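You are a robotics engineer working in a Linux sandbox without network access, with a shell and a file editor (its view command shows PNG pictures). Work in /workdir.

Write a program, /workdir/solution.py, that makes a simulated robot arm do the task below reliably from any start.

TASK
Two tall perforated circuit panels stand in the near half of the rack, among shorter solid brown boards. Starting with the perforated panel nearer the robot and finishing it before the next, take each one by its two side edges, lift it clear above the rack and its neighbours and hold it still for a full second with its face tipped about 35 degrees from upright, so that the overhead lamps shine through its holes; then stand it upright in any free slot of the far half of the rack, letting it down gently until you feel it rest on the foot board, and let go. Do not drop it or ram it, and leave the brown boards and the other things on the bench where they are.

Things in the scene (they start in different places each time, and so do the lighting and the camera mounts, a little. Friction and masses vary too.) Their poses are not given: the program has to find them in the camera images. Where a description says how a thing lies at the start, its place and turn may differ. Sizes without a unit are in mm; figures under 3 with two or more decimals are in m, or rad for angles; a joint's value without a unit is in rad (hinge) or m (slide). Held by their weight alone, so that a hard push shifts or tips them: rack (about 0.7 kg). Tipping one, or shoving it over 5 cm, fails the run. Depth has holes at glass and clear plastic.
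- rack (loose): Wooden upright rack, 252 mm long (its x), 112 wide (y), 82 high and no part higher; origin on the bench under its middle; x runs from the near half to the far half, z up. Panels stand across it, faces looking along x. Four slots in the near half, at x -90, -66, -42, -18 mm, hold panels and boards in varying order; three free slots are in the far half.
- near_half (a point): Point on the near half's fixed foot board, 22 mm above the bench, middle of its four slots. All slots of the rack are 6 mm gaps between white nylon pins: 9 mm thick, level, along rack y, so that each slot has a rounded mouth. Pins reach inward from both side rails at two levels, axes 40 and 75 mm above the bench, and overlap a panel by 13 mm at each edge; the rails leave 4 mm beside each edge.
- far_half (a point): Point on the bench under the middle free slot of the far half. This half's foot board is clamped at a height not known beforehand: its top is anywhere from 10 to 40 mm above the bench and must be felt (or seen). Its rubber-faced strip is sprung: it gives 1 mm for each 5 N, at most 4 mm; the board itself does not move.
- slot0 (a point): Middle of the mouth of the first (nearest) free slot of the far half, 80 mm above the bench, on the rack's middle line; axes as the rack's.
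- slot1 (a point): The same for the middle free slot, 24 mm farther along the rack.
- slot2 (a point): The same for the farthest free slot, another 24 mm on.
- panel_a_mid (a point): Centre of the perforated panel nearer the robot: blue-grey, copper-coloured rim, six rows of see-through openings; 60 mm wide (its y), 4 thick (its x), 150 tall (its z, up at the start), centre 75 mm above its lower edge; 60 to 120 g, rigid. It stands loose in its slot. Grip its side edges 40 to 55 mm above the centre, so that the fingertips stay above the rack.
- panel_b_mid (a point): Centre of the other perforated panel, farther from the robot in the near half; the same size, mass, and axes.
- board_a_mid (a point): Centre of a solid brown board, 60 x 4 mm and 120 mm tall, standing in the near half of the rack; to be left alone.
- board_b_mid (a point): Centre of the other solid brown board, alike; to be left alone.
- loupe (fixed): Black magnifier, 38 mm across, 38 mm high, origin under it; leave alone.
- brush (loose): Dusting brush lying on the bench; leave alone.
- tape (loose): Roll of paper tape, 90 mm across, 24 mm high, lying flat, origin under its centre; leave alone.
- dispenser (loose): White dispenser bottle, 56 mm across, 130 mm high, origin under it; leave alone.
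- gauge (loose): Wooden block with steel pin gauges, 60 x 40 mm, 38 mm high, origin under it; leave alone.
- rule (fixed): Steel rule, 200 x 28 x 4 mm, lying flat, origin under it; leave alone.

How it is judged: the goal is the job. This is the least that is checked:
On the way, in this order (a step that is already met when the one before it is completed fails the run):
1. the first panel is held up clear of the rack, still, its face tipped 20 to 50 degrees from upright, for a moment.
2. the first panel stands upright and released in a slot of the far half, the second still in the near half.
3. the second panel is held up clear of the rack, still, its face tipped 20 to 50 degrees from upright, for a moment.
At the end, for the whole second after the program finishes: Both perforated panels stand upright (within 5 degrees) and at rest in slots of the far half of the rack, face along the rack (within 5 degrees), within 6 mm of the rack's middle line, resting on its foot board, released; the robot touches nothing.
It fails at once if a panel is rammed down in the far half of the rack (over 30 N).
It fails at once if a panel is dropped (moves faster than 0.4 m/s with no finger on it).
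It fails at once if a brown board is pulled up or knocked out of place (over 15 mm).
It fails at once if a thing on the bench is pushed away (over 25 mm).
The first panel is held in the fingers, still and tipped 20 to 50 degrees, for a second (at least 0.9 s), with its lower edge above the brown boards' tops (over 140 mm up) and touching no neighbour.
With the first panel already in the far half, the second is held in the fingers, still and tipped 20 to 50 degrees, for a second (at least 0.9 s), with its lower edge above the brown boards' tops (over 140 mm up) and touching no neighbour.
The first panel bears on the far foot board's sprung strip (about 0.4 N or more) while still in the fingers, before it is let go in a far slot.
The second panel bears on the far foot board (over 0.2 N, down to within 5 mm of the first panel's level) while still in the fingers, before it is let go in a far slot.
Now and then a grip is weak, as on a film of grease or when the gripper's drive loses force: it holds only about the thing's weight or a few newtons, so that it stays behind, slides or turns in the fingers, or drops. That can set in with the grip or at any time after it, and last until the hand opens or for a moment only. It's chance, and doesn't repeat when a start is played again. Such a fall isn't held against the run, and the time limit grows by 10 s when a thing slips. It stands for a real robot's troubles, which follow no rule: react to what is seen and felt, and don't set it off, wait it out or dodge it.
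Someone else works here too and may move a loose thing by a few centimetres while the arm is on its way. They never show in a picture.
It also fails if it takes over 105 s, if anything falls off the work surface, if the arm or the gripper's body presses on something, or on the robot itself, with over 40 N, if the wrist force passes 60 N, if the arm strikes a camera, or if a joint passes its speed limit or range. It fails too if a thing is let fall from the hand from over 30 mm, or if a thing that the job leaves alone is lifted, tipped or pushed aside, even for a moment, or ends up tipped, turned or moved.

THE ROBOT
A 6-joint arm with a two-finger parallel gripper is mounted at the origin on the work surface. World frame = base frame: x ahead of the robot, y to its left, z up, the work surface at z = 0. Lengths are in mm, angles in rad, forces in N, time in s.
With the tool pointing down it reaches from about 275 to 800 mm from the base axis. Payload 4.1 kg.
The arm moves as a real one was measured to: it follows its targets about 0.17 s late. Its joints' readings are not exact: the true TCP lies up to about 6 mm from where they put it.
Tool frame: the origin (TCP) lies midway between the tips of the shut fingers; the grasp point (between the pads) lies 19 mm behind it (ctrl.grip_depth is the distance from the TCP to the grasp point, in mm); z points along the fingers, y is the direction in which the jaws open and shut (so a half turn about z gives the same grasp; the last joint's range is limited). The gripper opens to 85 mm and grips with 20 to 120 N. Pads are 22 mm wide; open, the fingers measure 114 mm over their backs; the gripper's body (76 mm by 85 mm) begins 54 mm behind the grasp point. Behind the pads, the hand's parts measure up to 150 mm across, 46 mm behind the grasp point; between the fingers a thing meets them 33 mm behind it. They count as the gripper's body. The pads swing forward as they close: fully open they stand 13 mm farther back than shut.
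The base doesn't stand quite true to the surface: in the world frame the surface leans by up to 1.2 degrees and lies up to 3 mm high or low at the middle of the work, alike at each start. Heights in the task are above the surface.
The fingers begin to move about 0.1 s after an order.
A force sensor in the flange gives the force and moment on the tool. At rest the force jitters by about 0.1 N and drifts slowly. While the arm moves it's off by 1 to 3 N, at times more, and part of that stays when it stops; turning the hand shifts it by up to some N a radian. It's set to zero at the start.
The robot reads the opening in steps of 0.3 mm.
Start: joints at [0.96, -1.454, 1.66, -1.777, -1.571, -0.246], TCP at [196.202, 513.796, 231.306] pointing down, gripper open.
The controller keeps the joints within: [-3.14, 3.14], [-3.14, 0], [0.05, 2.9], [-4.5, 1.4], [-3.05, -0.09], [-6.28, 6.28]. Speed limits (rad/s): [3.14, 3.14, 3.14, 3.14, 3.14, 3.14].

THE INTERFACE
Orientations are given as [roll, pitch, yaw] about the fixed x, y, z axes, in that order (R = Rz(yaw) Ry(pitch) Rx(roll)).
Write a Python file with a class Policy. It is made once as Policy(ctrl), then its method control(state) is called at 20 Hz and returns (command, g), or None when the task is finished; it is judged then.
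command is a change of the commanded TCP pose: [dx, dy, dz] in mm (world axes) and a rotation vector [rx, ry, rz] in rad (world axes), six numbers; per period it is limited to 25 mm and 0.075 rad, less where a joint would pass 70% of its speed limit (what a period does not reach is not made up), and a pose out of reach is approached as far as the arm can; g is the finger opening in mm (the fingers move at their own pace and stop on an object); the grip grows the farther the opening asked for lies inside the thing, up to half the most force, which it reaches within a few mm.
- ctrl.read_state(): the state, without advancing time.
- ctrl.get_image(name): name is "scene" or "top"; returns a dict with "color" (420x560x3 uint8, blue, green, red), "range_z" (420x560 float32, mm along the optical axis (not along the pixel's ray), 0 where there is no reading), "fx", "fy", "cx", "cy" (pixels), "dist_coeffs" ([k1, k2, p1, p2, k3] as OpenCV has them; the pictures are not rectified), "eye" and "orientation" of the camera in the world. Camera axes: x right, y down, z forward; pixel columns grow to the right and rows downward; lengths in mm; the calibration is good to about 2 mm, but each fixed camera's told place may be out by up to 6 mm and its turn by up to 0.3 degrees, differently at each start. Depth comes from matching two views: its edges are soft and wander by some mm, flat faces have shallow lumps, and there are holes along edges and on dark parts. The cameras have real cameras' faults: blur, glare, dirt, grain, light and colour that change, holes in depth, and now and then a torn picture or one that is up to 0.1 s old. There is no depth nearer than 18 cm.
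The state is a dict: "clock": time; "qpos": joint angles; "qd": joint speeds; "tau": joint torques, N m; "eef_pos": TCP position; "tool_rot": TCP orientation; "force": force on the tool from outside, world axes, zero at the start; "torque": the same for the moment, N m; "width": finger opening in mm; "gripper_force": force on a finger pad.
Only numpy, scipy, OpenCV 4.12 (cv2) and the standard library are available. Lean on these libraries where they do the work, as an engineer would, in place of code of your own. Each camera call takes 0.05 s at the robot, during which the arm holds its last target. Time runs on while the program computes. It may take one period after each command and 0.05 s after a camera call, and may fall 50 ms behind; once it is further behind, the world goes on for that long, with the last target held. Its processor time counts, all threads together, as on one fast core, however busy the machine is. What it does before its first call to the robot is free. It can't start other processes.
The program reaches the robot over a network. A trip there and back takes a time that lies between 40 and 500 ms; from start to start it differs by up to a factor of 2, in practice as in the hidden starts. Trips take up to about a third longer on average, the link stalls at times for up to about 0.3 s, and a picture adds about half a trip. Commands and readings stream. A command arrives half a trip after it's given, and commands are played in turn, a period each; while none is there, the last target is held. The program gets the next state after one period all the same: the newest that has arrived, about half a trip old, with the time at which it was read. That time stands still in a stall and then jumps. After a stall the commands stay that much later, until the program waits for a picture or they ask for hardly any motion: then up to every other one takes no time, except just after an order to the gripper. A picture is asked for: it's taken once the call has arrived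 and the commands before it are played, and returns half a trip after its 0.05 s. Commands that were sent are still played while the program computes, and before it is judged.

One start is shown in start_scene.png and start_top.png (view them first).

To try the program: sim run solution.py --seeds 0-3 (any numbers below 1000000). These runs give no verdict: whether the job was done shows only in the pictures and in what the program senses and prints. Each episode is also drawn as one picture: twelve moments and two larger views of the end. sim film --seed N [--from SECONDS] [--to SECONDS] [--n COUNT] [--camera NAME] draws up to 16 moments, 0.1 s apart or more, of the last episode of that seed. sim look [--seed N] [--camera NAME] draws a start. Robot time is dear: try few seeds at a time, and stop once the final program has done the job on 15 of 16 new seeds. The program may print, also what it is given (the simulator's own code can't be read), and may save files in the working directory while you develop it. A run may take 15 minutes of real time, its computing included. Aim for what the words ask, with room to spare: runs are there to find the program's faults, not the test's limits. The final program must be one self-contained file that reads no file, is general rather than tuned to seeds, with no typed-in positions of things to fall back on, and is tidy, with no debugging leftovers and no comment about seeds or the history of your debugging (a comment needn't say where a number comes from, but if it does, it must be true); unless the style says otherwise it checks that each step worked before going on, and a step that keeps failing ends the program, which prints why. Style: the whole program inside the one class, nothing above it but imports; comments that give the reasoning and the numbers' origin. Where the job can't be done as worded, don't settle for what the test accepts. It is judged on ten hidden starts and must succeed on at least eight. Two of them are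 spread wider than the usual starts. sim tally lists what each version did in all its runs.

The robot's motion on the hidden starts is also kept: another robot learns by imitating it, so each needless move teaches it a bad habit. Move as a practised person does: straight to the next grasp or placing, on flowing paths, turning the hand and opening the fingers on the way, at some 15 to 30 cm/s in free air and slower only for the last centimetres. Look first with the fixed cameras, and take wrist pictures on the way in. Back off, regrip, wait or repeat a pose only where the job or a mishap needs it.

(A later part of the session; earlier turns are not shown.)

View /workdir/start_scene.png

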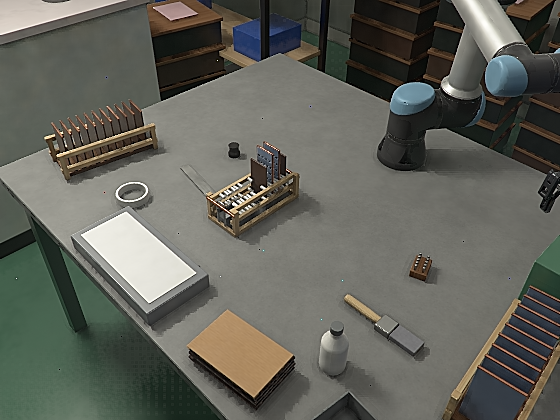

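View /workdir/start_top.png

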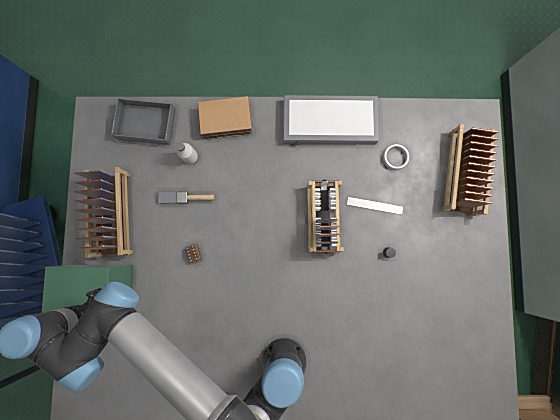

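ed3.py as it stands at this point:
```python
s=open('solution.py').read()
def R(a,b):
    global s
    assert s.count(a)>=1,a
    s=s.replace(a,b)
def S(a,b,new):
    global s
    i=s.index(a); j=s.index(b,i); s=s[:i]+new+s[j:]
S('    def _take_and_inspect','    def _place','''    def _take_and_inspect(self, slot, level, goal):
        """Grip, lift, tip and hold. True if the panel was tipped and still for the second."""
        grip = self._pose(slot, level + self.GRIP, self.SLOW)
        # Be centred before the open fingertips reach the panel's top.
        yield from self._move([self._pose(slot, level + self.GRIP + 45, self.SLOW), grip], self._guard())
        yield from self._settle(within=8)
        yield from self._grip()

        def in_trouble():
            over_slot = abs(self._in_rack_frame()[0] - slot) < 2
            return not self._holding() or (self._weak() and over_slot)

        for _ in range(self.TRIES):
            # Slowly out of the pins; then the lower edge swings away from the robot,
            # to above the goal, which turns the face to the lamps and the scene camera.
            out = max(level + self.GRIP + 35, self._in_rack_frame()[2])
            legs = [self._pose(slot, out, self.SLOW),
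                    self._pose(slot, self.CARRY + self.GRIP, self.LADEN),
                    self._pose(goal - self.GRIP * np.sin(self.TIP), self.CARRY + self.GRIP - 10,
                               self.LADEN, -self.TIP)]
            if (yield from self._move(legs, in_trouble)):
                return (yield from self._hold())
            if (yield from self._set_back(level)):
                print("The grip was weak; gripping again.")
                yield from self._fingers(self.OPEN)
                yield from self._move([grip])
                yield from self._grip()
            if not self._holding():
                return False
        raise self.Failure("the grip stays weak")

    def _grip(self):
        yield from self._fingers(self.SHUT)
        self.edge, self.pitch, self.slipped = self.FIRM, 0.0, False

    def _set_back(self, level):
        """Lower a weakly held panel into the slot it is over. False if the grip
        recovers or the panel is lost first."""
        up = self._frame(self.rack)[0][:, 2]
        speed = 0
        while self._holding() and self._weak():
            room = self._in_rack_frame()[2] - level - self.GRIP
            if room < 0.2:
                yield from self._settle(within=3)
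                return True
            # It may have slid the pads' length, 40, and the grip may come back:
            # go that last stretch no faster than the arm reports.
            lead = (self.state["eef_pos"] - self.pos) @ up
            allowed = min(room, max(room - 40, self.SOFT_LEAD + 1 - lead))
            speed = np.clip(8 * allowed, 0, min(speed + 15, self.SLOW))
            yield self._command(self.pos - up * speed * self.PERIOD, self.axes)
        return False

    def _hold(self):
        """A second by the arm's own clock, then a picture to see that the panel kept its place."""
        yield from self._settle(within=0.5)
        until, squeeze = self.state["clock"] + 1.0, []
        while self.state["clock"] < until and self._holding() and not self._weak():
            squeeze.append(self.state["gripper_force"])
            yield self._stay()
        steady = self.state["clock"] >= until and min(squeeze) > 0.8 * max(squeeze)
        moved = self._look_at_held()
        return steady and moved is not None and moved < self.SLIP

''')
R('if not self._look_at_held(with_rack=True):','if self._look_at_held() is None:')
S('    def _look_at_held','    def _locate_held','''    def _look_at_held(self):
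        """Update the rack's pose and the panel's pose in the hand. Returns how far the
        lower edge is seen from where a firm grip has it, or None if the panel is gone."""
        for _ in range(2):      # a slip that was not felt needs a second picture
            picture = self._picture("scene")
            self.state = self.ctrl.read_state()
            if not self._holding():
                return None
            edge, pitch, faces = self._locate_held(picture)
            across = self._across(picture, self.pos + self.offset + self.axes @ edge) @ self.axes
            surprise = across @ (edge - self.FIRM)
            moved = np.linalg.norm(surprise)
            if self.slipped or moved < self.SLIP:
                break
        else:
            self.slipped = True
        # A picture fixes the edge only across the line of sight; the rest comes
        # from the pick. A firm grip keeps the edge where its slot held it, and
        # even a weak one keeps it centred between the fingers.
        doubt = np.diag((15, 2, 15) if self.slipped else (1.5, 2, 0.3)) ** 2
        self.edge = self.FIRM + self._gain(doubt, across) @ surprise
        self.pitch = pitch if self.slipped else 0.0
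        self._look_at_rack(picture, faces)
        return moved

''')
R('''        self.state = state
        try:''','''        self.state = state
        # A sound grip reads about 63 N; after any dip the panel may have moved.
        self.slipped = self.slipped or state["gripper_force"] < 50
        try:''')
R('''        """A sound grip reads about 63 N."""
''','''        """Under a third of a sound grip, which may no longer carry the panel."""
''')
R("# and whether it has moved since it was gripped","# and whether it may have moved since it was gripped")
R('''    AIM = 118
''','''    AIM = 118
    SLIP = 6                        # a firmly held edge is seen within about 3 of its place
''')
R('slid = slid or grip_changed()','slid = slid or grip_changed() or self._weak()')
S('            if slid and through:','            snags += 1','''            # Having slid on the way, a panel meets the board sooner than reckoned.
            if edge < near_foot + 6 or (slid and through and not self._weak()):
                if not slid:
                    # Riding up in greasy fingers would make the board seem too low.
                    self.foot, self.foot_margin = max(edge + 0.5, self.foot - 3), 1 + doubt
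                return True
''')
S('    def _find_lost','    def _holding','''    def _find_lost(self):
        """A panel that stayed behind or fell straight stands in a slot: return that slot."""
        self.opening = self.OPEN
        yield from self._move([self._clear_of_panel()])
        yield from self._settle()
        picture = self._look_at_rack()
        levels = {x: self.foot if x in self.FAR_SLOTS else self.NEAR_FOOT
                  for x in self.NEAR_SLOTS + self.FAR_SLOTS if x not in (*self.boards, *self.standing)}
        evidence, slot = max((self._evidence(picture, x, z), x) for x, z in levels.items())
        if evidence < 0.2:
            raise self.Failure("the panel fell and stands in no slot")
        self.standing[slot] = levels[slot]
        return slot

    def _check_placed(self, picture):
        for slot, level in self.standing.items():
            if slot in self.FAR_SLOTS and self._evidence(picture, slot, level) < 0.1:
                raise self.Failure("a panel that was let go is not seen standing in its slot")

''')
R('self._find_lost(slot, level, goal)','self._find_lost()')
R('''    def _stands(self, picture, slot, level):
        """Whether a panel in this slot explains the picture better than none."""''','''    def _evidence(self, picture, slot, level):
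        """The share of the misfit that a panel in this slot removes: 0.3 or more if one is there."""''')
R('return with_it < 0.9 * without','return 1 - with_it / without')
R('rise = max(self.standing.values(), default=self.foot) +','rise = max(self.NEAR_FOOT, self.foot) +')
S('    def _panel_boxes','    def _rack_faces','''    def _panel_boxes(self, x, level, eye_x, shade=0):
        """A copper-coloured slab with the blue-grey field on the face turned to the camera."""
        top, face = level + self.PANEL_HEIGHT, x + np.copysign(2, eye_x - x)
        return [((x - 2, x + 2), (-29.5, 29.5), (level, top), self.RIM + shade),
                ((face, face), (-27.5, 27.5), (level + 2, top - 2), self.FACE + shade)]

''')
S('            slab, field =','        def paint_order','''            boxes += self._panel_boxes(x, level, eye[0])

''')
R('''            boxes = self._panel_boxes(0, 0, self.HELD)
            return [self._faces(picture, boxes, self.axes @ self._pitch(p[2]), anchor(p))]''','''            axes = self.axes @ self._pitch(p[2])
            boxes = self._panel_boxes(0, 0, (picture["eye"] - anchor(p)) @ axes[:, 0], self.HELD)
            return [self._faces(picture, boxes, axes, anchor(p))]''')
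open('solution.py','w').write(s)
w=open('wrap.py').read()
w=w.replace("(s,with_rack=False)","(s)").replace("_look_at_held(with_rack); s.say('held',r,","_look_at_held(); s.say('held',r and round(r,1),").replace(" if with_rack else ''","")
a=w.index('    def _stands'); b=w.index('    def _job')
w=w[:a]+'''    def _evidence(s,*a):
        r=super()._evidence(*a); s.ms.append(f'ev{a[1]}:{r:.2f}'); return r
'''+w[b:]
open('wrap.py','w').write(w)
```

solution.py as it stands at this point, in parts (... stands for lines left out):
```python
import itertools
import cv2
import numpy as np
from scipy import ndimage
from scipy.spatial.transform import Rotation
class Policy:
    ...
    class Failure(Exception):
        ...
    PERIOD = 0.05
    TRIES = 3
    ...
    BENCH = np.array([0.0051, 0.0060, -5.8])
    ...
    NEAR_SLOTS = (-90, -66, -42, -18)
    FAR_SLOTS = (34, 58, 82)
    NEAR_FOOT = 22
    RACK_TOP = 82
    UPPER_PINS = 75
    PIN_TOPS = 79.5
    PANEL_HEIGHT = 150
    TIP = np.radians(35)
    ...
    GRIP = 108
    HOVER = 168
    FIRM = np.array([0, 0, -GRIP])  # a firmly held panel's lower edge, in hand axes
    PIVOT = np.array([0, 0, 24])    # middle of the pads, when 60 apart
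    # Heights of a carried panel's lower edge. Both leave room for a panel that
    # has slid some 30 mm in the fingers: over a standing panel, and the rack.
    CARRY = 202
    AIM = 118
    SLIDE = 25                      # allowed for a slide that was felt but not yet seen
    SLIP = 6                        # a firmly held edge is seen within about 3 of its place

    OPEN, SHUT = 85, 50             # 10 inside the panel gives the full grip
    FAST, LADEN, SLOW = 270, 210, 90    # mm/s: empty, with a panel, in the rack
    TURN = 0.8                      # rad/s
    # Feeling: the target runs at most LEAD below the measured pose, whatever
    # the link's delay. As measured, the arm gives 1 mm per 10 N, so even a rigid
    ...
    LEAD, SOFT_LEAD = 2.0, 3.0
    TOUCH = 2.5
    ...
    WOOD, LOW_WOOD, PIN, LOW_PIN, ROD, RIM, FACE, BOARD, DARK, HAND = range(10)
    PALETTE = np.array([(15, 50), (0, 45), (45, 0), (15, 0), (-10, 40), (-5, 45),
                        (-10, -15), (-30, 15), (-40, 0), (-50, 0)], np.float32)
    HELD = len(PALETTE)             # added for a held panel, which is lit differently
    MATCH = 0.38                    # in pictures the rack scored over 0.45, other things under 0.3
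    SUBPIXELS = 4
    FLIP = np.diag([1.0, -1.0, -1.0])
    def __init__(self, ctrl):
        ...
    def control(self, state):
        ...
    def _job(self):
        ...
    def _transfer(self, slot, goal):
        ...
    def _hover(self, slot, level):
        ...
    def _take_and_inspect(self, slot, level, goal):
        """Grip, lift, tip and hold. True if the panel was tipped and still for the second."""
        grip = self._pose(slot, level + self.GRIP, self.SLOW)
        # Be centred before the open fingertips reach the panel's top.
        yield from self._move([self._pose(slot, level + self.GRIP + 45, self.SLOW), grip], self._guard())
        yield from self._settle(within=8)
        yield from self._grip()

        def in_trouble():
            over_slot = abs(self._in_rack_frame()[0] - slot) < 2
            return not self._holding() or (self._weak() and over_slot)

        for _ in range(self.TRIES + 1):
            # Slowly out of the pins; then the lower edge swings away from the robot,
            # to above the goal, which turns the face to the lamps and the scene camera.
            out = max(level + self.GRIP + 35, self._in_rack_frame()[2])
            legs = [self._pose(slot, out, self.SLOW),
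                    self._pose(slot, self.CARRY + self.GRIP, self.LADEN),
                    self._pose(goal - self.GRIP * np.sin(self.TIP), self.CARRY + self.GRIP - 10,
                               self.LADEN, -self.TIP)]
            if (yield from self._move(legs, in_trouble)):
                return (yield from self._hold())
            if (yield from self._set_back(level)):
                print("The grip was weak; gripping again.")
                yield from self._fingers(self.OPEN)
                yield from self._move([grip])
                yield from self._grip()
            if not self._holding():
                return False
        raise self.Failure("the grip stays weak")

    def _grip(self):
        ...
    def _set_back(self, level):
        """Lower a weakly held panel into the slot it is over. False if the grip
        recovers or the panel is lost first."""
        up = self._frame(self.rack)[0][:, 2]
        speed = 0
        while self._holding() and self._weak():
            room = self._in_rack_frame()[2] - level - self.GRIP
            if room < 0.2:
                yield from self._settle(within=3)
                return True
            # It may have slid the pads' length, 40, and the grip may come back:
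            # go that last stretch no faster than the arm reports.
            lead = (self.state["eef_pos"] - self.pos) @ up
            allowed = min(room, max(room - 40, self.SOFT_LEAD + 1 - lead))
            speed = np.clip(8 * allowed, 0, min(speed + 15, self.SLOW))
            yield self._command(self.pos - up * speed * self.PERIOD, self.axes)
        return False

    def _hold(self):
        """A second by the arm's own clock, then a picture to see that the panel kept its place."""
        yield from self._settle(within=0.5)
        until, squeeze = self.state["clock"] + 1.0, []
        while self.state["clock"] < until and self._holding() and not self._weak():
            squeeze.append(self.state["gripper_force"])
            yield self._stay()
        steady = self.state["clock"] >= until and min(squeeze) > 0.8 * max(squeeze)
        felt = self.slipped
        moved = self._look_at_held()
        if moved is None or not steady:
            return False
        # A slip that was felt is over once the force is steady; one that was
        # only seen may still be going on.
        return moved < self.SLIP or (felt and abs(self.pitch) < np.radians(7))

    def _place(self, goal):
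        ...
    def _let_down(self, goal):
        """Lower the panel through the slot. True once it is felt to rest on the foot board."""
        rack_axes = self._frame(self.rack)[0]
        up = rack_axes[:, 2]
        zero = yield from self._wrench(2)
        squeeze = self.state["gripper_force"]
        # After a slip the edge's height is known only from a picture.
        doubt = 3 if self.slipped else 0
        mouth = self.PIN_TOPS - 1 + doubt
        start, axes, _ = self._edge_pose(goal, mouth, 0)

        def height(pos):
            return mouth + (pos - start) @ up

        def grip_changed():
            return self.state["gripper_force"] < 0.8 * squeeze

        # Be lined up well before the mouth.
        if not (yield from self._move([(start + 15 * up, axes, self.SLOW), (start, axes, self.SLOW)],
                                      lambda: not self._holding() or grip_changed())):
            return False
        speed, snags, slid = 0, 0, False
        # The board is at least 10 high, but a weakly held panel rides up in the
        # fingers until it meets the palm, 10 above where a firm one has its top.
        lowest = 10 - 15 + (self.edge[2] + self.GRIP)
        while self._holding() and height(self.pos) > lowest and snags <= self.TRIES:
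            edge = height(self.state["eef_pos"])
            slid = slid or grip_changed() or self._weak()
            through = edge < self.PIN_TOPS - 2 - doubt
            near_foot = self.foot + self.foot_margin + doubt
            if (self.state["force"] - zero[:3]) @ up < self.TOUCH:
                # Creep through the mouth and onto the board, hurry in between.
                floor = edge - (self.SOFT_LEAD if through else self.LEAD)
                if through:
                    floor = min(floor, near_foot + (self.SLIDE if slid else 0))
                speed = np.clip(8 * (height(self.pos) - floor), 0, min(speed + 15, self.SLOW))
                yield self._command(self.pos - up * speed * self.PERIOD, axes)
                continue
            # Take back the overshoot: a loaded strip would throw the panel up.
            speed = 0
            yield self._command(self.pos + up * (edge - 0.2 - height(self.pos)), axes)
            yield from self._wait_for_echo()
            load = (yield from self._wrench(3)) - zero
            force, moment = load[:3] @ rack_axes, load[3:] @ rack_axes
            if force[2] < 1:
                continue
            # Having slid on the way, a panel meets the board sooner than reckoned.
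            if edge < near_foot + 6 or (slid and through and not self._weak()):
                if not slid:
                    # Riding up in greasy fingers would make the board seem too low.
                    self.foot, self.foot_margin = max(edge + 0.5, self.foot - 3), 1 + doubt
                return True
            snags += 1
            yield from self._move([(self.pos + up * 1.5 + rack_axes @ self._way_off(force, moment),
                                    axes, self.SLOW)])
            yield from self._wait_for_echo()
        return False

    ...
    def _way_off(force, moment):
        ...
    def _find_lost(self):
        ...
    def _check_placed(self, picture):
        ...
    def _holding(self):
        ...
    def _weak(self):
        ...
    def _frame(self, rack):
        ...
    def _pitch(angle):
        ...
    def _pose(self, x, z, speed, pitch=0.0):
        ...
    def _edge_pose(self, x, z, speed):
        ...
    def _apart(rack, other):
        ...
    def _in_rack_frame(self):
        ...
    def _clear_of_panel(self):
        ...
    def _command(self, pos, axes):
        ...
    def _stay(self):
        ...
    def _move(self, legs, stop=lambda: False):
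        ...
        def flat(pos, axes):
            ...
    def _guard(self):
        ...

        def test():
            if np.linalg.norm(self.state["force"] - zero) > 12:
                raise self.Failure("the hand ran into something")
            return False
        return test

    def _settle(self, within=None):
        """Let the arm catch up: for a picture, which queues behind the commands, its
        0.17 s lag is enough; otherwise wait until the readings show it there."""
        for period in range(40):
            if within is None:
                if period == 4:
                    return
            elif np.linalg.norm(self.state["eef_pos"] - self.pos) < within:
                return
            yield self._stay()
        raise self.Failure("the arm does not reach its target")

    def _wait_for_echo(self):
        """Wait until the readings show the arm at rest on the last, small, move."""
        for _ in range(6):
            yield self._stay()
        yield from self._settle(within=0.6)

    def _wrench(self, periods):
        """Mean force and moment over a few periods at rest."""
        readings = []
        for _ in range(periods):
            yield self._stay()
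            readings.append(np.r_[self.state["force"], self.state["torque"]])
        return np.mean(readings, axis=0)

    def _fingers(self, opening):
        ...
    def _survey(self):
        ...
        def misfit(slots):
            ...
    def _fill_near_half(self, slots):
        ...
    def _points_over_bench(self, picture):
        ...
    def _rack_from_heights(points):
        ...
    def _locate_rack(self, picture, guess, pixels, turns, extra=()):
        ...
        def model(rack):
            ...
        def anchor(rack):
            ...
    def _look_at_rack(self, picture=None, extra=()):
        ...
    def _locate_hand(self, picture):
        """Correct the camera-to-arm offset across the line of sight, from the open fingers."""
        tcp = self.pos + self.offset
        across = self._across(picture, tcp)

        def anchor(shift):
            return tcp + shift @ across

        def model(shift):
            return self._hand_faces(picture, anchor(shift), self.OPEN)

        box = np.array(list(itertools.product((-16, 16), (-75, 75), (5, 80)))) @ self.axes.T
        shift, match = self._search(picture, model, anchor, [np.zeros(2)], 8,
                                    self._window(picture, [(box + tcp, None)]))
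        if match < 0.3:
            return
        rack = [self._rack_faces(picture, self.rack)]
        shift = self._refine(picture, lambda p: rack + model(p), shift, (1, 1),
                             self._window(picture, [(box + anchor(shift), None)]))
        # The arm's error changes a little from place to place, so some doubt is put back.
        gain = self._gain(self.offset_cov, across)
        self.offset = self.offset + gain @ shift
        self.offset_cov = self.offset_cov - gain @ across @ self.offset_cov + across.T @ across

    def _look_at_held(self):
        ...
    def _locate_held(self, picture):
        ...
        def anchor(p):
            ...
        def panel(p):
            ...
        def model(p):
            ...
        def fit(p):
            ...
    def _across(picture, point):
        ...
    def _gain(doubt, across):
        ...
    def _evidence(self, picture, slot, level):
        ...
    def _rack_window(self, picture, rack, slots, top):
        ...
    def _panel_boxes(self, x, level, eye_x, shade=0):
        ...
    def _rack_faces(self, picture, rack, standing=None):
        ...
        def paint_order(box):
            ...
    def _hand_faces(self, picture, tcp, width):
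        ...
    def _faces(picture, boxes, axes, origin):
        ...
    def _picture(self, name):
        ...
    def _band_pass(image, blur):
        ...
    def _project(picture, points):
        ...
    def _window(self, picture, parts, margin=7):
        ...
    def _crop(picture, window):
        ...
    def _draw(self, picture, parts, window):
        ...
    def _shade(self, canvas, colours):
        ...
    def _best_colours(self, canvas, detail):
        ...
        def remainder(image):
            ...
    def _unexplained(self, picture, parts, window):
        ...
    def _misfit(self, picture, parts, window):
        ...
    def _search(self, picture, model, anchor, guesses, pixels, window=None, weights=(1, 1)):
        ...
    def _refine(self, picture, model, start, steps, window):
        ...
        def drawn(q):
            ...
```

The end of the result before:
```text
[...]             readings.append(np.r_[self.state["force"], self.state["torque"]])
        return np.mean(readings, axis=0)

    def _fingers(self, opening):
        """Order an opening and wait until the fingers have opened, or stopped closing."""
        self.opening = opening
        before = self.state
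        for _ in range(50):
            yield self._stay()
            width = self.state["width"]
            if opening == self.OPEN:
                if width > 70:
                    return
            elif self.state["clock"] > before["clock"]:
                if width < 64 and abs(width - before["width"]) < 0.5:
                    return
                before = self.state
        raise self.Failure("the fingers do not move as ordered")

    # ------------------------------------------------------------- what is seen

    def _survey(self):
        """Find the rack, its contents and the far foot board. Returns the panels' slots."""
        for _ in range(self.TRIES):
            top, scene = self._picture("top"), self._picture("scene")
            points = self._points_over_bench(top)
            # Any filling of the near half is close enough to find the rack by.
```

```bash
cd /workdir; cat > ed8.py <<'E'
exec(open('ed3.py').read().split("S('    def _take")[0])
S('    def _settle','    def _wrench','''    def _settle(self, periods=4):
        """Sit out the arm's 0.17 s lag. Enough for a picture, which queues behind the commands."""
        for _ in range(periods):
            yield self._stay()

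    def _catch_up(self, within, patience=30):
        """Wait until the readings show the arm at its target. False if they never do."""
        for _ in range(patience):
            if np.linalg.norm(self.state["eef_pos"] - self.pos) < within:
                return True
            yield self._stay()
        return False

    def _wait_for_echo(self):
        """Wait until a small move shows in the readings; under load the arm may stay short."""
        yield from self._settle(6)
        yield from self._catch_up(0.6, patience=12)

''')
R('''        yield from self._settle(within=8)
''','''        if not (yield from self._catch_up(8)):
            raise self.Failure("the hand does not get down to the panel")
''')
R('self._settle(within=3)','self._catch_up(3)')
R('''        yield from self._settle(within=0.5)
''','''        if not (yield from self._catch_up(0.8)):
            raise self.Failure("the hand does not get to where the panel is inspected")
''')
R('edge < self.PIN_TOPS - 2 - doubt','edge < self.PIN_TOPS - 3 - doubt')
R('''        if match < 0.3:
            return
''','''        if match < 0.25:
            print("The fingers are not seen; going by the cameras' calibration.")
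            return
''')
R('''    SLIDE = 25                      # allowed''','''
    SLIDE = 25                      # allowed''')
R('''        # The board is at least 10 high, but a weakly held panel rides up in the
        # fingers until it meets the palm, 10 above where a firm one has its top.
        lowest = 10 - 15 + (self.edge[2] + self.GRIP)''','''        # The board is at least 10 high, but a weakly held panel rides up in the
        # fingers until it meets the palm: by 10, plus what it had slid. 5 to spare.
        lowest = -5 + (self.edge[2] + self.GRIP)''')
open('solution.py','w').write(s)
E
python3 ed8.py; sed -n '/what is seen$/,$p' solution.py; cat solution.py wrap.py > dev.py; sim run dev.py --seeds 30-33 | grep -v -e printed -e drawn
```

```text
    # ------------------------------------------------------------- what is seen

    def _survey(self):
        """Find the rack, its contents and the far foot board. Returns the panels' slots."""
        for _ in range(self.TRIES):
            top, scene = self._picture("top"), self._picture("scene")
            points = self._points_over_bench(top)
            # Any filling of the near half is close enough to find the rack by.
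            self._fill_near_half(self.NEAR_SLOTS[::2])
            from_top, top_match = self._locate_rack(top, self._rack_from_heights(points), 5, 2)
            self.rack, scene_match = self._locate_rack(scene, from_top, 10, 0)
            if min(top_match, scene_match) > self.MATCH:
                break
        else:
            raise self.Failure("the rack is not found")

        def misfit(slots):
            self._fill_near_half(slots)
            return sum(np.log(self._misfit(picture, [self._rack_faces(picture, rack)],
                                           self._rack_window(picture, rack, self.NEAR_SLOTS, 172)))
                       for picture, rack in ((top, from_top), (scene, self.rack)))

        slots = min(itertools.combinations(self.NEAR_SLOTS, 2), key=misfit)
        self._fill_near_half(slots)

        # Until the hand is seen, the top camera is the better guide to where
        # the arm will find the rack (4.5 mm), and the bench to its height (2.3).
        self.offset = np.r_[(self.rack - from_top)[:2], 0]
        self.offset_cov = np.diag([4.5, 4.5, 2.3]) ** 2

        # The top camera sees the far foot board between the two rows of pins.
        axes, origin = self._frame(from_top)
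        x, y = ((points[:, :2] - origin[:2]) @ axes[:2, :2]).T
        strip = points[(np.abs(x - 52) < 28) & (np.abs(y) < 8), 2]
        self.foot = np.clip(np.median(strip), 10, 40) if len(strip) > 10 else 40
        return slots

    def _fill_near_half(self, slots):
        self.standing = dict.fromkeys(slots, self.NEAR_FOOT)
        self.boards = [x for x in self.NEAR_SLOTS if x not in slots]

    def _points_over_bench(self, picture):
        """Depth pixels as (x, y, height over the bench as this camera sees it)."""
        rows, cols = np.nonzero(picture["range_z"])
        rays = cv2.undistortPoints(np.c_[cols, rows].astype(np.float32)[:, None],
                                   picture["matrix"], picture["dist_coeffs"])[:, 0]
        points = np.c_[rays, np.ones(len(rays))] * picture["range_z"][rows, cols, None]
        points = points @ picture["axes"].T + picture["eye"]
        points = points[(np.abs(points[:, 0] - 540) < 400) & (np.abs(points[:, 1]) < 520)]
        flat = np.c_[points[:, :2], np.ones(len(points))]
        plane = self.BENCH
        for tolerance in (25, 10, 6):
            near = np.flatnonzero(np.abs(points[:, 2] - flat @ plane) < tolerance)[::5]
            plane = np.linalg.lstsq(flat[near], points[near, 2], rcond=None)[0]
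        return np.c_[points[:, :2], points[:, 2] - flat @ plane]

    @staticmethod
    def _rack_from_heights(points):
        """Rough (x, y, yaw): two rails and a filled near half, with clear bench around."""
        cell, reach = 4, 160
        xs, ys = np.arange(140, 941, cell), np.arange(-520, 521, cell)
        high = points[(points[:, 2] > 55) & (points[:, 2] < 190)]
        grid = np.histogram2d(high[:, 1], high[:, 0], (ys, xs))[0] > 0
        grid = ndimage.binary_closing(grid, np.ones((2, 2))).astype(np.float32)
        y, x = np.mgrid[-reach:reach + 1:cell, -reach:reach + 1:cell]
        found = []
        for yaw in np.radians(np.arange(-60, 61, 4)):
            u = x * np.cos(yaw) + y * np.sin(yaw)
            v = np.abs(y * np.cos(yaw) - x * np.sin(yaw))
            solid = (np.abs(u) < 122) & (v < 48) & ((v > 20) | (np.abs(u + 55) < 45))
            around = (np.abs(u) < 146) & (v < 76) & ((np.abs(u) > 128) | (v > 54))
            template = (solid - 0.8 * around).astype(np.float32) / np.float32(solid.sum())
            _, score, _, (col, row) = cv2.minMaxLoc(cv2.matchTemplate(grid, template, cv2.TM_CCORR))
            found.append((score, xs[col] + reach + cell / 2, ys[row] + reach + cell / 2, yaw))
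        return np.array(max(found)[1:])

    def _locate_rack(self, picture, guess, pixels, turns, extra=()):
        """Search some pixels and 3-degree turns around a guess. Returns pose and match."""
        def model(rack):
            return [self._rack_faces(picture, rack)]

        def anchor(rack):
            axes, origin = self._frame(rack)
            return origin + 60 * axes[:, 2]

        guesses = [guess + (0, 0, np.radians(3 * k)) for k in range(-turns, turns + 1)]
        # Glare can make the bench brighter than the wood, so go mostly by colour.
        rack, match = self._search(picture, model, anchor, guesses, pixels, weights=(0.3, 1))
        window = self._window(picture, model(rack))
        return self._refine(picture, lambda p: model(p) + list(extra), rack,
                            (1, 1, 0.01), window), match

    def _look_at_rack(self, picture=None, extra=()):
        """Update the rack's pose, searching wide if it has moved. Returns the picture."""
        for _ in range(self.TRIES):
            picture = picture or self._picture("scene")
            rack, match = self._locate_rack(picture, self.rack, 35, 0, extra)
            if match < self.MATCH or self._apart(rack, self.rack) > 3:
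                rack, match = self._locate_rack(picture, self.rack, 35, 7, extra)
            if match > self.MATCH:
                self.rack = rack
                return picture
            picture = None
        raise self.Failure("the rack is no longer seen")

    def _locate_hand(self, picture):
        """Correct the camera-to-arm offset across the line of sight, from the open fingers."""
        tcp = self.pos + self.offset
        across = self._across(picture, tcp)

        def anchor(shift):
            return tcp + shift @ across

        def model(shift):
            return self._hand_faces(picture, anchor(shift), self.OPEN)

        box = np.array(list(itertools.product((-16, 16), (-75, 75), (5, 80)))) @ self.axes.T
        shift, match = self._search(picture, model, anchor, [np.zeros(2)], 8,
                                    self._window(picture, [(box + tcp, None)]))
        if match < 0.25:
            print("The fingers are not seen; going by the cameras' calibration.")
            return
        rack = [self._rack_faces(picture, self.rack)]
        shift = self._refine(picture, lambda p: rack + model(p), shift, (1, 1),
                             self._window(picture, [(box + anchor(shift), None)]))
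        # The arm's error changes a little from place to place, so some doubt is put back.
        gain = self._gain(self.offset_cov, across)
        self.offset = self.offset + gain @ shift
        self.offset_cov = self.offset_cov - gain @ across @ self.offset_cov + across.T @ across

    def _look_at_held(self):
        """Update the rack's pose and the panel's pose in the hand. Returns how far the
        lower edge is seen from where a firm grip has it, or None if the panel is gone."""
        for _ in range(2):      # a slip that was not felt needs a second picture
            picture = self._picture("scene")
            self.state = self.ctrl.read_state()
            if not self._holding():
                return None
            edge, pitch, faces, match = self._locate_held(picture)
            across = self._across(picture, self.pos + self.offset + self.axes @ edge) @ self.axes
            surprise = across @ (edge - self.FIRM)
            moved = np.linalg.norm(surprise)
            seen = match > 0.15     # in pictures a held panel scored over 0.25, an empty hand 0.1 at most
            if seen and (self.slipped or moved < self.SLIP):
                break
        else:
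            if not seen:
                raise self.Failure("the panel is not seen in the fingers")
            self.slipped = True
        # A picture fixes the edge only across the line of sight; the rest comes
        # from the pick. A firm grip keeps the edge where its slot held it, and
        # even a weak one keeps it centred between the fingers.
        doubt = np.diag((15, 2, 15) if self.slipped else (1.5, 2, 0.3)) ** 2
        self.edge = self.FIRM + self._gain(doubt, across) @ surprise
        self.pitch = pitch if self.slipped else 0.0
        self._look_at_rack(picture, faces)
        return moved

    def _locate_held(self, picture):
        """The held panel's lower edge and pitch in hand axes, the faces of hand and
        panel, and how well a panel matches there."""
        tcp = self.pos + self.offset
        far, body, near = self._hand_faces(picture, tcp, 60)
        rack = self._rack_faces(picture, self.rack)

        def anchor(p):
            return tcp + self.axes @ (p[0], 0, p[1])

        def panel(p):
            axes = self.axes @ self._pitch(p[2])
            boxes = self._panel_boxes(0, 0, (picture["eye"] - anchor(p)) @ axes[:, 0], self.HELD)
            return [self._faces(picture, boxes, axes, anchor(p))]

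        def model(p):
            return [rack, far, *panel(p), body, near]

        def fit(p):
            return self._refine(picture, model, p, (1, 1, 0.01), self._window(picture, panel(p)))

        best = fit(np.r_[self.edge[::2], self.pitch])

        # A weakly held panel swings about the pads, as far as hanging plumb,
        # and slides down. Search for that in what rack and hand leave unexplained.
        ends = np.degrees([0, self.pitch, np.arcsin(self.axes[2, 0])])
        reach = self.PIVOT[2] + self.GRIP + 15
        guesses = [np.r_[(self.PIVOT - reach * self._pitch(a)[:, 2])[::2], a]
                   for a in np.radians(np.arange(ends.min() - 9, ends.max() + 10, 3))]
        window = self._window(picture, panel(guesses[0]) + panel(guesses[-1]), 14)
        rest = self._unexplained(picture, [rack, far, body, near], window)
        found, match = self._search({**picture, "detail": rest, "corner": window[:2]}, panel, anchor, guesses, 9)
        if np.linalg.norm((found - best) * (1, 1, 100)) > 5:
            found = fit(found)
            window = self._window(picture, panel(best) + panel(found), 3)
            if self._misfit(picture, model(found), window) < 0.97 * self._misfit(picture, model(best), window):
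                best = found
        return np.array([best[0], 0, best[1]]), best[2], model(best)[1:], match

    @staticmethod
    def _across(picture, point):
        """Two unit vectors square to the line of sight."""
        return np.linalg.svd([point - picture["eye"]])[2][1:]

    @staticmethod
    def _gain(doubt, across):
        """Kalman gain for a position seen to 1 mm across the line of sight."""
        return doubt @ across.T @ np.linalg.inv(across @ doubt @ across.T + np.eye(2))

    def _evidence(self, picture, slot, level):
        """The share of the misfit that a panel in this slot removes: 0.3 or more if one is there."""
        others = {x: z for x, z in self.standing.items() if x != slot}
        hand = self._hand_faces(picture, self.pos + self.offset, self.OPEN)
        window = self._rack_window(picture, self.rack, (slot,), level + self.PANEL_HEIGHT)
        without, with_it = (self._misfit(picture, [self._rack_faces(picture, self.rack, panels), *hand], window)
                            for panels in (others, {**others, slot: level}))
        return 1 - with_it / without

    def _rack_window(self, picture, rack, slots, top):
        """Pixel box around what stands out of these slots."""
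        axes, origin = self._frame(rack)
        corners = np.array(list(itertools.product(slots, (-30, 30), (self.RACK_TOP + 20, top))))
        return self._window(picture, [(corners @ axes.T + origin, None)], 4)

    # ---------------------------------------------------------------- box models
    # A box is (x range, y range, z range, material). Sizes that the task does
    # not give were fitted to pictures; round parts are slimmer as boxes.

    def _panel_boxes(self, x, level, eye_x, shade=0):
        """A copper-coloured slab with the blue-grey field on the face turned to the camera."""
        top, face = level + self.PANEL_HEIGHT, x + np.copysign(2, eye_x - x)
        return [((x - 2, x + 2), (-29.5, 29.5), (level, top), self.RIM + shade),
                ((face, face), (-27.5, 27.5), (level + 2, top - 2), self.FACE + shade)]

    def _rack_faces(self, picture, rack, standing=None):
        axes, origin = self._frame(rack)
        eye = (picture["eye"] - origin) @ axes
        boxes = [((-104, 104), (-32, 32), (12, 22), self.DARK)]
        for s in (-1, 1):
            boxes += [((-106, 106), (44 * s, 56 * s), (0, 13), self.LOW_WOOD),
                      ((115 * s, 121 * s), (-44, 44), (0, 13), self.LOW_WOOD),
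                      ((-114, 114), (34 * s, 44 * s), (33, 44), self.LOW_WOOD),
                      ((-114, 114), (34 * s, 44 * s), (69.5, 79.5), self.WOOD),
                      ((114.5 * s, 120.5 * s), (-48, 48), (67.5, 73.5), self.ROD)]
            boxes += [((106 * e, 119 * e), (44 * s, 56 * s), (0, 82), self.WOOD) for e in (-1, 1)]
            for x, side in itertools.product(self.NEAR_SLOTS + self.FAR_SLOTS, (-7.5, 7.5)):
                boxes += [((x + side - 3.2, x + side + 3.2), (17 * s, 34 * s), (z - 3.2, z + 3.2), pin)
                          for z, pin in ((40, self.LOW_PIN), (self.UPPER_PINS, self.PIN))]
        boxes += [((x - 2, x + 2), (-29.5, 29.5), (22, 142), self.BOARD) for x in self.boards]
        for x, level in (self.standing if standing is None else standing).items():
            boxes += self._panel_boxes(x, level, eye[0])

        def paint_order(box):
            """The base first, then from the far side to the near side."""
            x, y = sum(box[0]) / 2, sum(box[1]) / 2
            return box[2][1] > 22, -abs((y if abs(y) > 34 else 0) - eye[1]), -abs(x - eye[0])

        return self._faces(picture, sorted(boxes, key=paint_order), axes, origin)

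    def _hand_faces(self, picture, tcp, width):
        """The finger farther from the camera, the body, and the nearer finger."""
        inward = (self.OPEN - width) / 2
        forward = 8 * inward / 12.5     # the pads swing 8 forward from 85 to 60
        parts = ((8.8, 40.2, 51.2, 13, 52), (12.5, 35.3, 55.3, 56.4, 74.7), (11.3, 53.5, 70.3, 56.2, 108))
        nearer = np.sign((picture["eye"] - tcp) @ self.axes[:, 1])
        far, near = ([((-x, x), (s * (y0 - inward), s * (y1 - inward)), (z0 - forward, z1 - forward), self.HAND)
                      for x, y0, y1, z0, z1 in parts] for s in (-nearer, nearer))
        body = [((-24.7, 24.7), (-35, 35), (85, 150), self.HAND)]
        return [self._faces(picture, boxes, self.axes, tcp) for boxes in (far, body, near)]

    @staticmethod
    def _faces(picture, boxes, axes, origin):
        """The faces turned to the camera: world corners, and a label per material and side."""
        spans = np.sort([box[:3] for box in boxes], axis=2).astype(float)
        eye = (picture["eye"] - origin) @ axes
        size = spans[..., 1] - spans[..., 0]
        beyond = eye > spans[..., 1]
        has_area = np.roll(size, 1, axis=1) * np.roll(size, 2, axis=1) > 0
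        box, axis = np.nonzero((beyond | (eye < spans[..., 0])) & has_area)
        square = np.array([(0, 0, 0), (0, 1, 0), (0, 1, 1), (0, 0, 1)])
        ends = np.stack([np.roll(square, a, axis=1) for a in range(3)])[axis]
        ends[np.arange(len(box)), :, axis] = beyond[box, axis, None]
        corners = spans[box[:, None, None], np.arange(3), ends]
        labels = 1 + 3 * np.array([b[3] for b in boxes])[box] + axis
        return corners.reshape(-1, 3) @ axes.T + origin, labels

    # ------------------------------------------------- matching models to pictures

    def _picture(self, name):
        """A picture with its geometry and two band-passed channels (brightness,
        red minus blue), which drop most of the lighting, glare and grain."""
        picture = dict(self.ctrl.get_image(name))
        picture["axes"] = Rotation.from_euler("xyz", picture["orientation"]).as_matrix()
        picture["matrix"] = np.array([[picture["fx"], 0, picture["cx"]],
                                      [0, picture["fy"], picture["cy"]], [0, 0, 1]])
        mixed = cv2.transform(picture["color"].astype(np.float32), np.array([[0.2, 0.2, 0.2], [-1, 0, 1]]))
        picture["detail"], picture["corner"] = self._band_pass(mixed, 0.7), np.zeros(2)
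        return picture

    @staticmethod
    def _band_pass(image, blur):
        image = cv2.GaussianBlur(image, (0, 0), blur)
        return image - cv2.GaussianBlur(image, (0, 0), 4)

    @staticmethod
    def _project(picture, points):
        local = (np.reshape(points, (-1, 3)) - picture["eye"]) @ picture["axes"]
        return cv2.projectPoints(local, np.zeros(3), np.zeros(3),
                                 picture["matrix"], picture["dist_coeffs"])[0][:, 0]

    def _window(self, picture, parts, margin=7):
        """Pixel box (left, top, right, bottom) around a model."""
        pixels = self._project(picture, np.concatenate([points for points, _ in parts]))
        return np.r_[pixels.min(axis=0) - margin, pixels.max(axis=0) + margin + 1].astype(int)

    @staticmethod
    def _crop(picture, window):
        """The detail inside a window; blank where that leaves the picture."""
        shift = np.c_[np.eye(2), picture["corner"] - window[:2]]
        return cv2.warpAffine(picture["detail"], shift, tuple(window[2:] - window[:2]), flags=cv2.INTER_NEAREST)

    def _draw(self, picture, parts, window):
        """Paint the faces' labels, finer than the pixels."""
        points, labels = (np.concatenate(column) for column in zip(*parts))
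        corners = (self._project(picture, points) - window[:2] + 0.5) * self.SUBPIXELS - 0.5
        canvas = np.zeros((window[2:] - window[:2])[::-1] * self.SUBPIXELS, np.uint8)
        for quad, label in zip(np.int32(np.round(corners * 16)).reshape(-1, 4, 2), labels.tolist()):
            cv2.fillConvexPoly(canvas, quad, label, cv2.LINE_8, 4)
        return canvas

    def _shade(self, canvas, colours):
        """What the camera would make of a drawing with these colours."""
        size = (canvas.shape[1] // self.SUBPIXELS, canvas.shape[0] // self.SUBPIXELS)
        image = cv2.LUT(cv2.merge([canvas, canvas]), colours[:, None])
        return self._band_pass(cv2.resize(image, size, interpolation=cv2.INTER_AREA), 0.9)

    def _best_colours(self, canvas, detail):
        """Each label's colour by least squares, so that no lighting is assumed. Also
        returns a function that removes from an image what other colours could explain."""
        labels = np.flatnonzero(np.bincount(canvas.ravel())[1:]) + 1
        cover = [cv2.resize(cv2.compare(canvas, int(label), cv2.CMP_EQ), detail.shape[1::-1],
                            interpolation=cv2.INTER_AREA) for label in labels]
        basis = np.stack([self._band_pass(c / np.float32(255), 0.9).ravel() for c in cover])
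        solver = np.linalg.inv(basis @ basis.T + 0.3 * np.eye(len(labels), dtype=np.float32)) @ basis
        colours = np.zeros((256, 2), np.float32)
        colours[labels] = solver @ detail.reshape(-1, 2)

        def remainder(image):
            return image - (basis.T @ (solver @ image.reshape(-1, 2))).reshape(image.shape)

        return colours, remainder

    def _unexplained(self, picture, parts, window):
        detail = self._crop(picture, window)
        _, remainder = self._best_colours(self._draw(picture, parts, window), detail)
        return remainder(detail)

    def _misfit(self, picture, parts, window):
        return np.sum(self._unexplained(picture, parts, window) ** 2)

    def _search(self, picture, model, anchor, guesses, pixels, window=None, weights=(1, 1)):
        """Slide each guess, in rough colours, over the picture. Returns the best and its
        correlation. The first two parameters are shifts, which move anchor(parameters)."""
        colours = np.zeros((256, 2), np.float32)
        colours[1:1 + 6 * self.HELD] = np.tile(np.repeat(self.PALETTE, 3, axis=0), (2, 1))
        weights = np.float32(weights)
        best = (-1, None, None)
        for guess in guesses:
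            parts = model(guess)
            box = self._window(picture, parts, 4) if window is None else window
            template = self._shade(self._draw(picture, parts, box), colours) * weights
            area = self._crop(picture, box + np.array([-1, -1, 1, 1]) * pixels) * weights
            _, match, _, corner = cv2.minMaxLoc(cv2.matchTemplate(area, template, cv2.TM_CCORR_NORMED))
            if match > best[0]:
                best = (match, guess, np.subtract(corner, pixels))
        match, guess, shift = best
        units = np.eye(len(guess))[:2]
        spots = self._project(picture, [anchor(guess), *(anchor(guess + unit) for unit in units)])
        return guess + np.linalg.solve((spots[1:] - spots[0]).T, shift) @ units, match

    def _refine(self, picture, model, start, steps, window):
        """Gauss-Newton on the difference between drawing and picture, with Cauchy
        weights against whatever the model lacks."""
        detail = self._crop(picture, window)
        p = np.array(start, float)

        def drawn(q):
            return self._shade(self._draw(picture, model(q), window), colours)

        for iteration in range(6):
            if iteration % 2 == 0:
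                colours, remainder = self._best_colours(self._draw(picture, model(p), window), detail)
                slopes = np.stack([remainder(drawn(p + step) - drawn(p - step)).ravel() / 2
                                   for step in np.diag(steps)])
            error = remainder(detail - drawn(p))
            squared = (error ** 2).sum(axis=2).ravel()
            weighted = slopes * np.repeat(1 / (1 + squared / (6 * squared.mean())), 2)
            change = np.linalg.solve(weighted @ slopes.T + 1e-3 * np.eye(len(p)), weighted @ error.ravel())
            p += change * steps
            if np.abs(change).max() < 0.15:
                break
        return p
seed 30: ran (58.57 s, 1.15 s of it while the program computed)
  peaks (forces smoothed over 0.04 s; joint_speed as a share of its limit): {'wrist_N': 9.33, 'joint_speed': 0.36}
    0.0 survey (-66, -42) [479.2 100.9   2.5] [4.9 4.1 0. ] 33.2 [0.89, 0.75]
    3.6 hand [479.1 101.    2.5] [0.4 4.9 1.1] [-70.4   0.9 191.1] [0.81, 0.5]
    6.4 grip 58.7 63 [-0.5 -0.9  6. ] []
    10.2 FORCE DROP 50.9 [497.2  95.1 296.1] []
    10.2 FORCE DROP 11.4 [497.2  95.1 296.1] []
    10.8 held 3.3 [  -5.5    0.2 -107.2] 3.0 True [479.2 100.9   2.6] [0.49, '[  -5.8 -107.3] 3.0', 0.76]
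    13.2 held 5.6 [  -6.     0.1 -106.5] 4.0 True [479.3 100.9   2.6] [0.37, '[  -6.1 -106.7] 4.0', 0.75]
    21.0 down True 35.7 peak [2.6 1.4 7.6] end [2.4 0.8 1.7] []
    The panel slipped before it was inspected; taking it again.
    22.6 hand [479.1 100.8   2.6] [0.7 4.4 1.3] [ 82.5  -0.4 203.9] [0.73, 0.5]
    25.3 grip 58.7 64 [ 0.1 -0.6  2.2] ['ev82:0.51']
    29.6 held 1.5 [   0.6    0.  -108.1] 0.0 False [478.6 100.9   2.6] [0.51, '[   0.8 -109.3] 1.2', 0.75]
    32.0 held 1.3 [   0.9    0.5 -108. ] 0.0 False [478.7 100.9   2.6] [0.4, '[   0.5 -109.4] 2.2', 0.74]
    37.6 down True 36.4 peak [1.3 0.8 7.4] end [ 0.7 -0.4  3.4] []
    39.5 hand [478.9 100.9   2.5] [1.2 3.8 1.1] [-41.8  -0.8 189.8] [0.7, 0.57]
    42.4 grip 58.7 63 [-0.3  1.1  4.8] ['ev82:0.33']
    46.8 held 2.4 [  -0.8    0.1 -107.8] 0.0 False [478.9 100.9   2.5] [0.52, '[  -1.3 -105.8] 0.2', 0.67]
    49.3 held 2.1 [  -1.4   -0.6 -107.9] 0.0 False [478.9 100.9   2.5] [0.34, '[  -1.1 -106.1] 1.2', 0.67]
    55.0 down True 33.4 peak [3.3 1.1 9.5] end [-1.5  0.4  2.9] []
    56.5 end [0.66, 'ev82:0.21', 'ev34:0.03']
    Stopped: a panel that was let go is not seen standing in its slot.
    log 35193
seed 31: ran (36.38 s, 0.37 s of it while the program computed)
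  peaks (forces smoothed over 0.04 s; joint_speed as a share of its limit): {'wrist_N': 6.46, 'joint_speed': 0.34}
    0.0 survey (-90, -42) [580.2 -78.3  -0.8] [-9.2 -5.9  0. ] 20.4 [0.84, 0.83]
    3.9 hand [580.4 -78.2  -0.8] [-5.3 -6.  -1. ] [-86.3  -0.1 189. ] [0.83, 0.61]
    6.2 grip 58.7 63 [-1.1  0.6  5.1] []
    10.5 held 1.3 [  -0.     1.  -108.1] 0.0 False [580.5 -78.3  -0.8] [0.32, '[  -1.4 -109.1] -0.3', 0.8]
    12.7 held 0.9 [   0.1   -0.8 -108. ] 0.0 False [580.4 -78.3  -0.7] [0.32, '[   0.9 -106.7] -0.3', 0.77]
    17.9 down True 20.4 peak [1.6 1.5 6.4] end [-0.1 -0.6  2.3] []
    19.8 hand [580.7 -78.2  -0.6] [-4.1 -6.4 -1.1] [-41.   -0.4 189.9] [0.82, 0.61]
    22.2 grip 58.7 63 [-0.7  0.3  5. ] ['ev82:0.70']
    26.2 held 1.7 [  -0.8    1.  -108. ] 0.0 False [580.7 -78.1  -0.6] [0.35, '[  -2.6 -108. ] 0.2', 0.82]
    28.4 held 0.6 [  -0.3    0.4 -108. ] 0.0 False [580.6 -78.   -0.6] [0.36, '[  -0.8 -108.5] 0.2', 0.78]
    33.1 down True 19.6 peak [1.7 1.2 8.1] end [-0.7 -0.9  3.3] []
    Both panels are inspected and stand in the far half.
    34.6 end [0.82, 'ev82:0.66', 'ev34:0.76']
    log 35003
seed 32: ran (35.26 s, 0.43 s of it while the program computed)
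  peaks (forces smoothed over 0.04 s; joint_speed as a share of its limit): {'wrist_N': 6.46, 'joint_speed': 0.36}
    0.0 survey (-66, -18) [530.1 -36.3  -5.1] [-11.3 -14.8   0. ] 15.7 [0.81, 0.76]
    3.6 hand [534.1 -35.9  -5.1] [-13.1  -7.   -1.5] [-72.5   6.9 188.5] [0.86, 0.86, 0.6]
    5.9 grip 58.7 63 [-0.7 -0.3  6.1] []
    10.1 held 2.1 [   0.1    1.5 -108.1] 0.0 False [534.1 -36.   -5.1] [0.42, '[  -2. -110.] -0.7', 0.86]
    12.3 held 1.3 [   0.    -1.2 -108. ] 0.0 False [534.1 -36.1  -5. ] [0.38, '[   1.1 -106.1] -1.2', 0.85]
    17.3 down True 15.9 peak [1.6 0.8 6.8] end [ 0.  -0.5  2.1] []
    19.1 hand [534.1 -35.9  -5. ] [-11.9  -7.1  -1.8] [-16.7  -0.2 189.7] [0.88, 0.57]
    21.4 grip 58.7 63 [-0.7 -0.4  5. ] ['ev82:0.69']
    25.4 held 1.1 [  -0.3    0.9 -108. ] 0.0 False [534.1 -35.9  -5. ] [0.5, '[  -1.7 -108.5] -0.6', 0.86]
    27.5 held 0.5 [  -0.3   -0.3 -108. ] 0.0 False [534.1 -35.9  -4.9] [0.42, '[  -0.2 -107.5] -0.5', 0.84]
    32.1 down True 14.9 peak [1.5 0.8 7.4] end [-0.3 -0.3  2.9] []
    Both panels are inspected and stand in the far half.
    33.5 end [0.87, 'ev82:0.66', 'ev34:0.70']
    log 36400
seed 33: ran (37.48 s, 0.48 s of it while the program computed)
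  peaks (forces smoothed over 0.04 s; joint_speed as a share of its limit): {'wrist_N': 8.44, 'joint_speed': 0.38}
    0.0 survey (-90, -18) [617.1  81.2  -7.4] [-3.4  0.9  0. ] 15.2 [0.74, 0.79]
    3.6 hand [617.3  81.1  -7.3] [-4.6  2.5 -0. ] [-91.5   1.5 190. ] [0.83, 0.46]
    5.9 grip 58.7 63 [ 0.1 -0.5  5. ] []
    10.3 held 0.8 [  -0.5    0.2 -108. ] 0.0 False [617.2  81.1  -7.3] [0.46, '[  -0.9 -107.7] 0.5', 0.82]
    12.5 held 1.4 [   0.1   -1.2 -108. ] 0.0 False [617.2  81.   -7.3] [0.4, '[   1.1 -106.1] 0.1', 0.81]
    18.5 down True 12.2 peak [0.9 1.2 7. ] end [-0.2 -0.8  3.1] []
    20.3 hand [617.3  81.1  -7.3] [-3.7  2.2 -0.1] [-17.2  -0.3 190. ] [0.84, 0.41]
    22.7 grip 58.7 64 [ 0.2 -0.6  4.1] ['ev82:0.74']
    26.7 held 1.8 [  -1.    -0.1 -107.9] 0.0 False [617.4  81.1  -7.3] [0.47, '[  -1.4 -106.7] 0.7', 0.83]
    28.9 held 0.6 [   0.2   -0.5 -108. ] 0.0 False [617.4  81.1  -7.2] [0.41, '[   0.7 -107.3] 0.3', 0.8]
    34.2 down True 10.8 peak [1.5 1.5 9.4] end [-0.6  0.3  3.6] []
    Both panels are inspected and stand in the far half.
    35.6 end [0.83, 'ev82:0.65', 'ev34:0.66']
    log 36922
4 run
```

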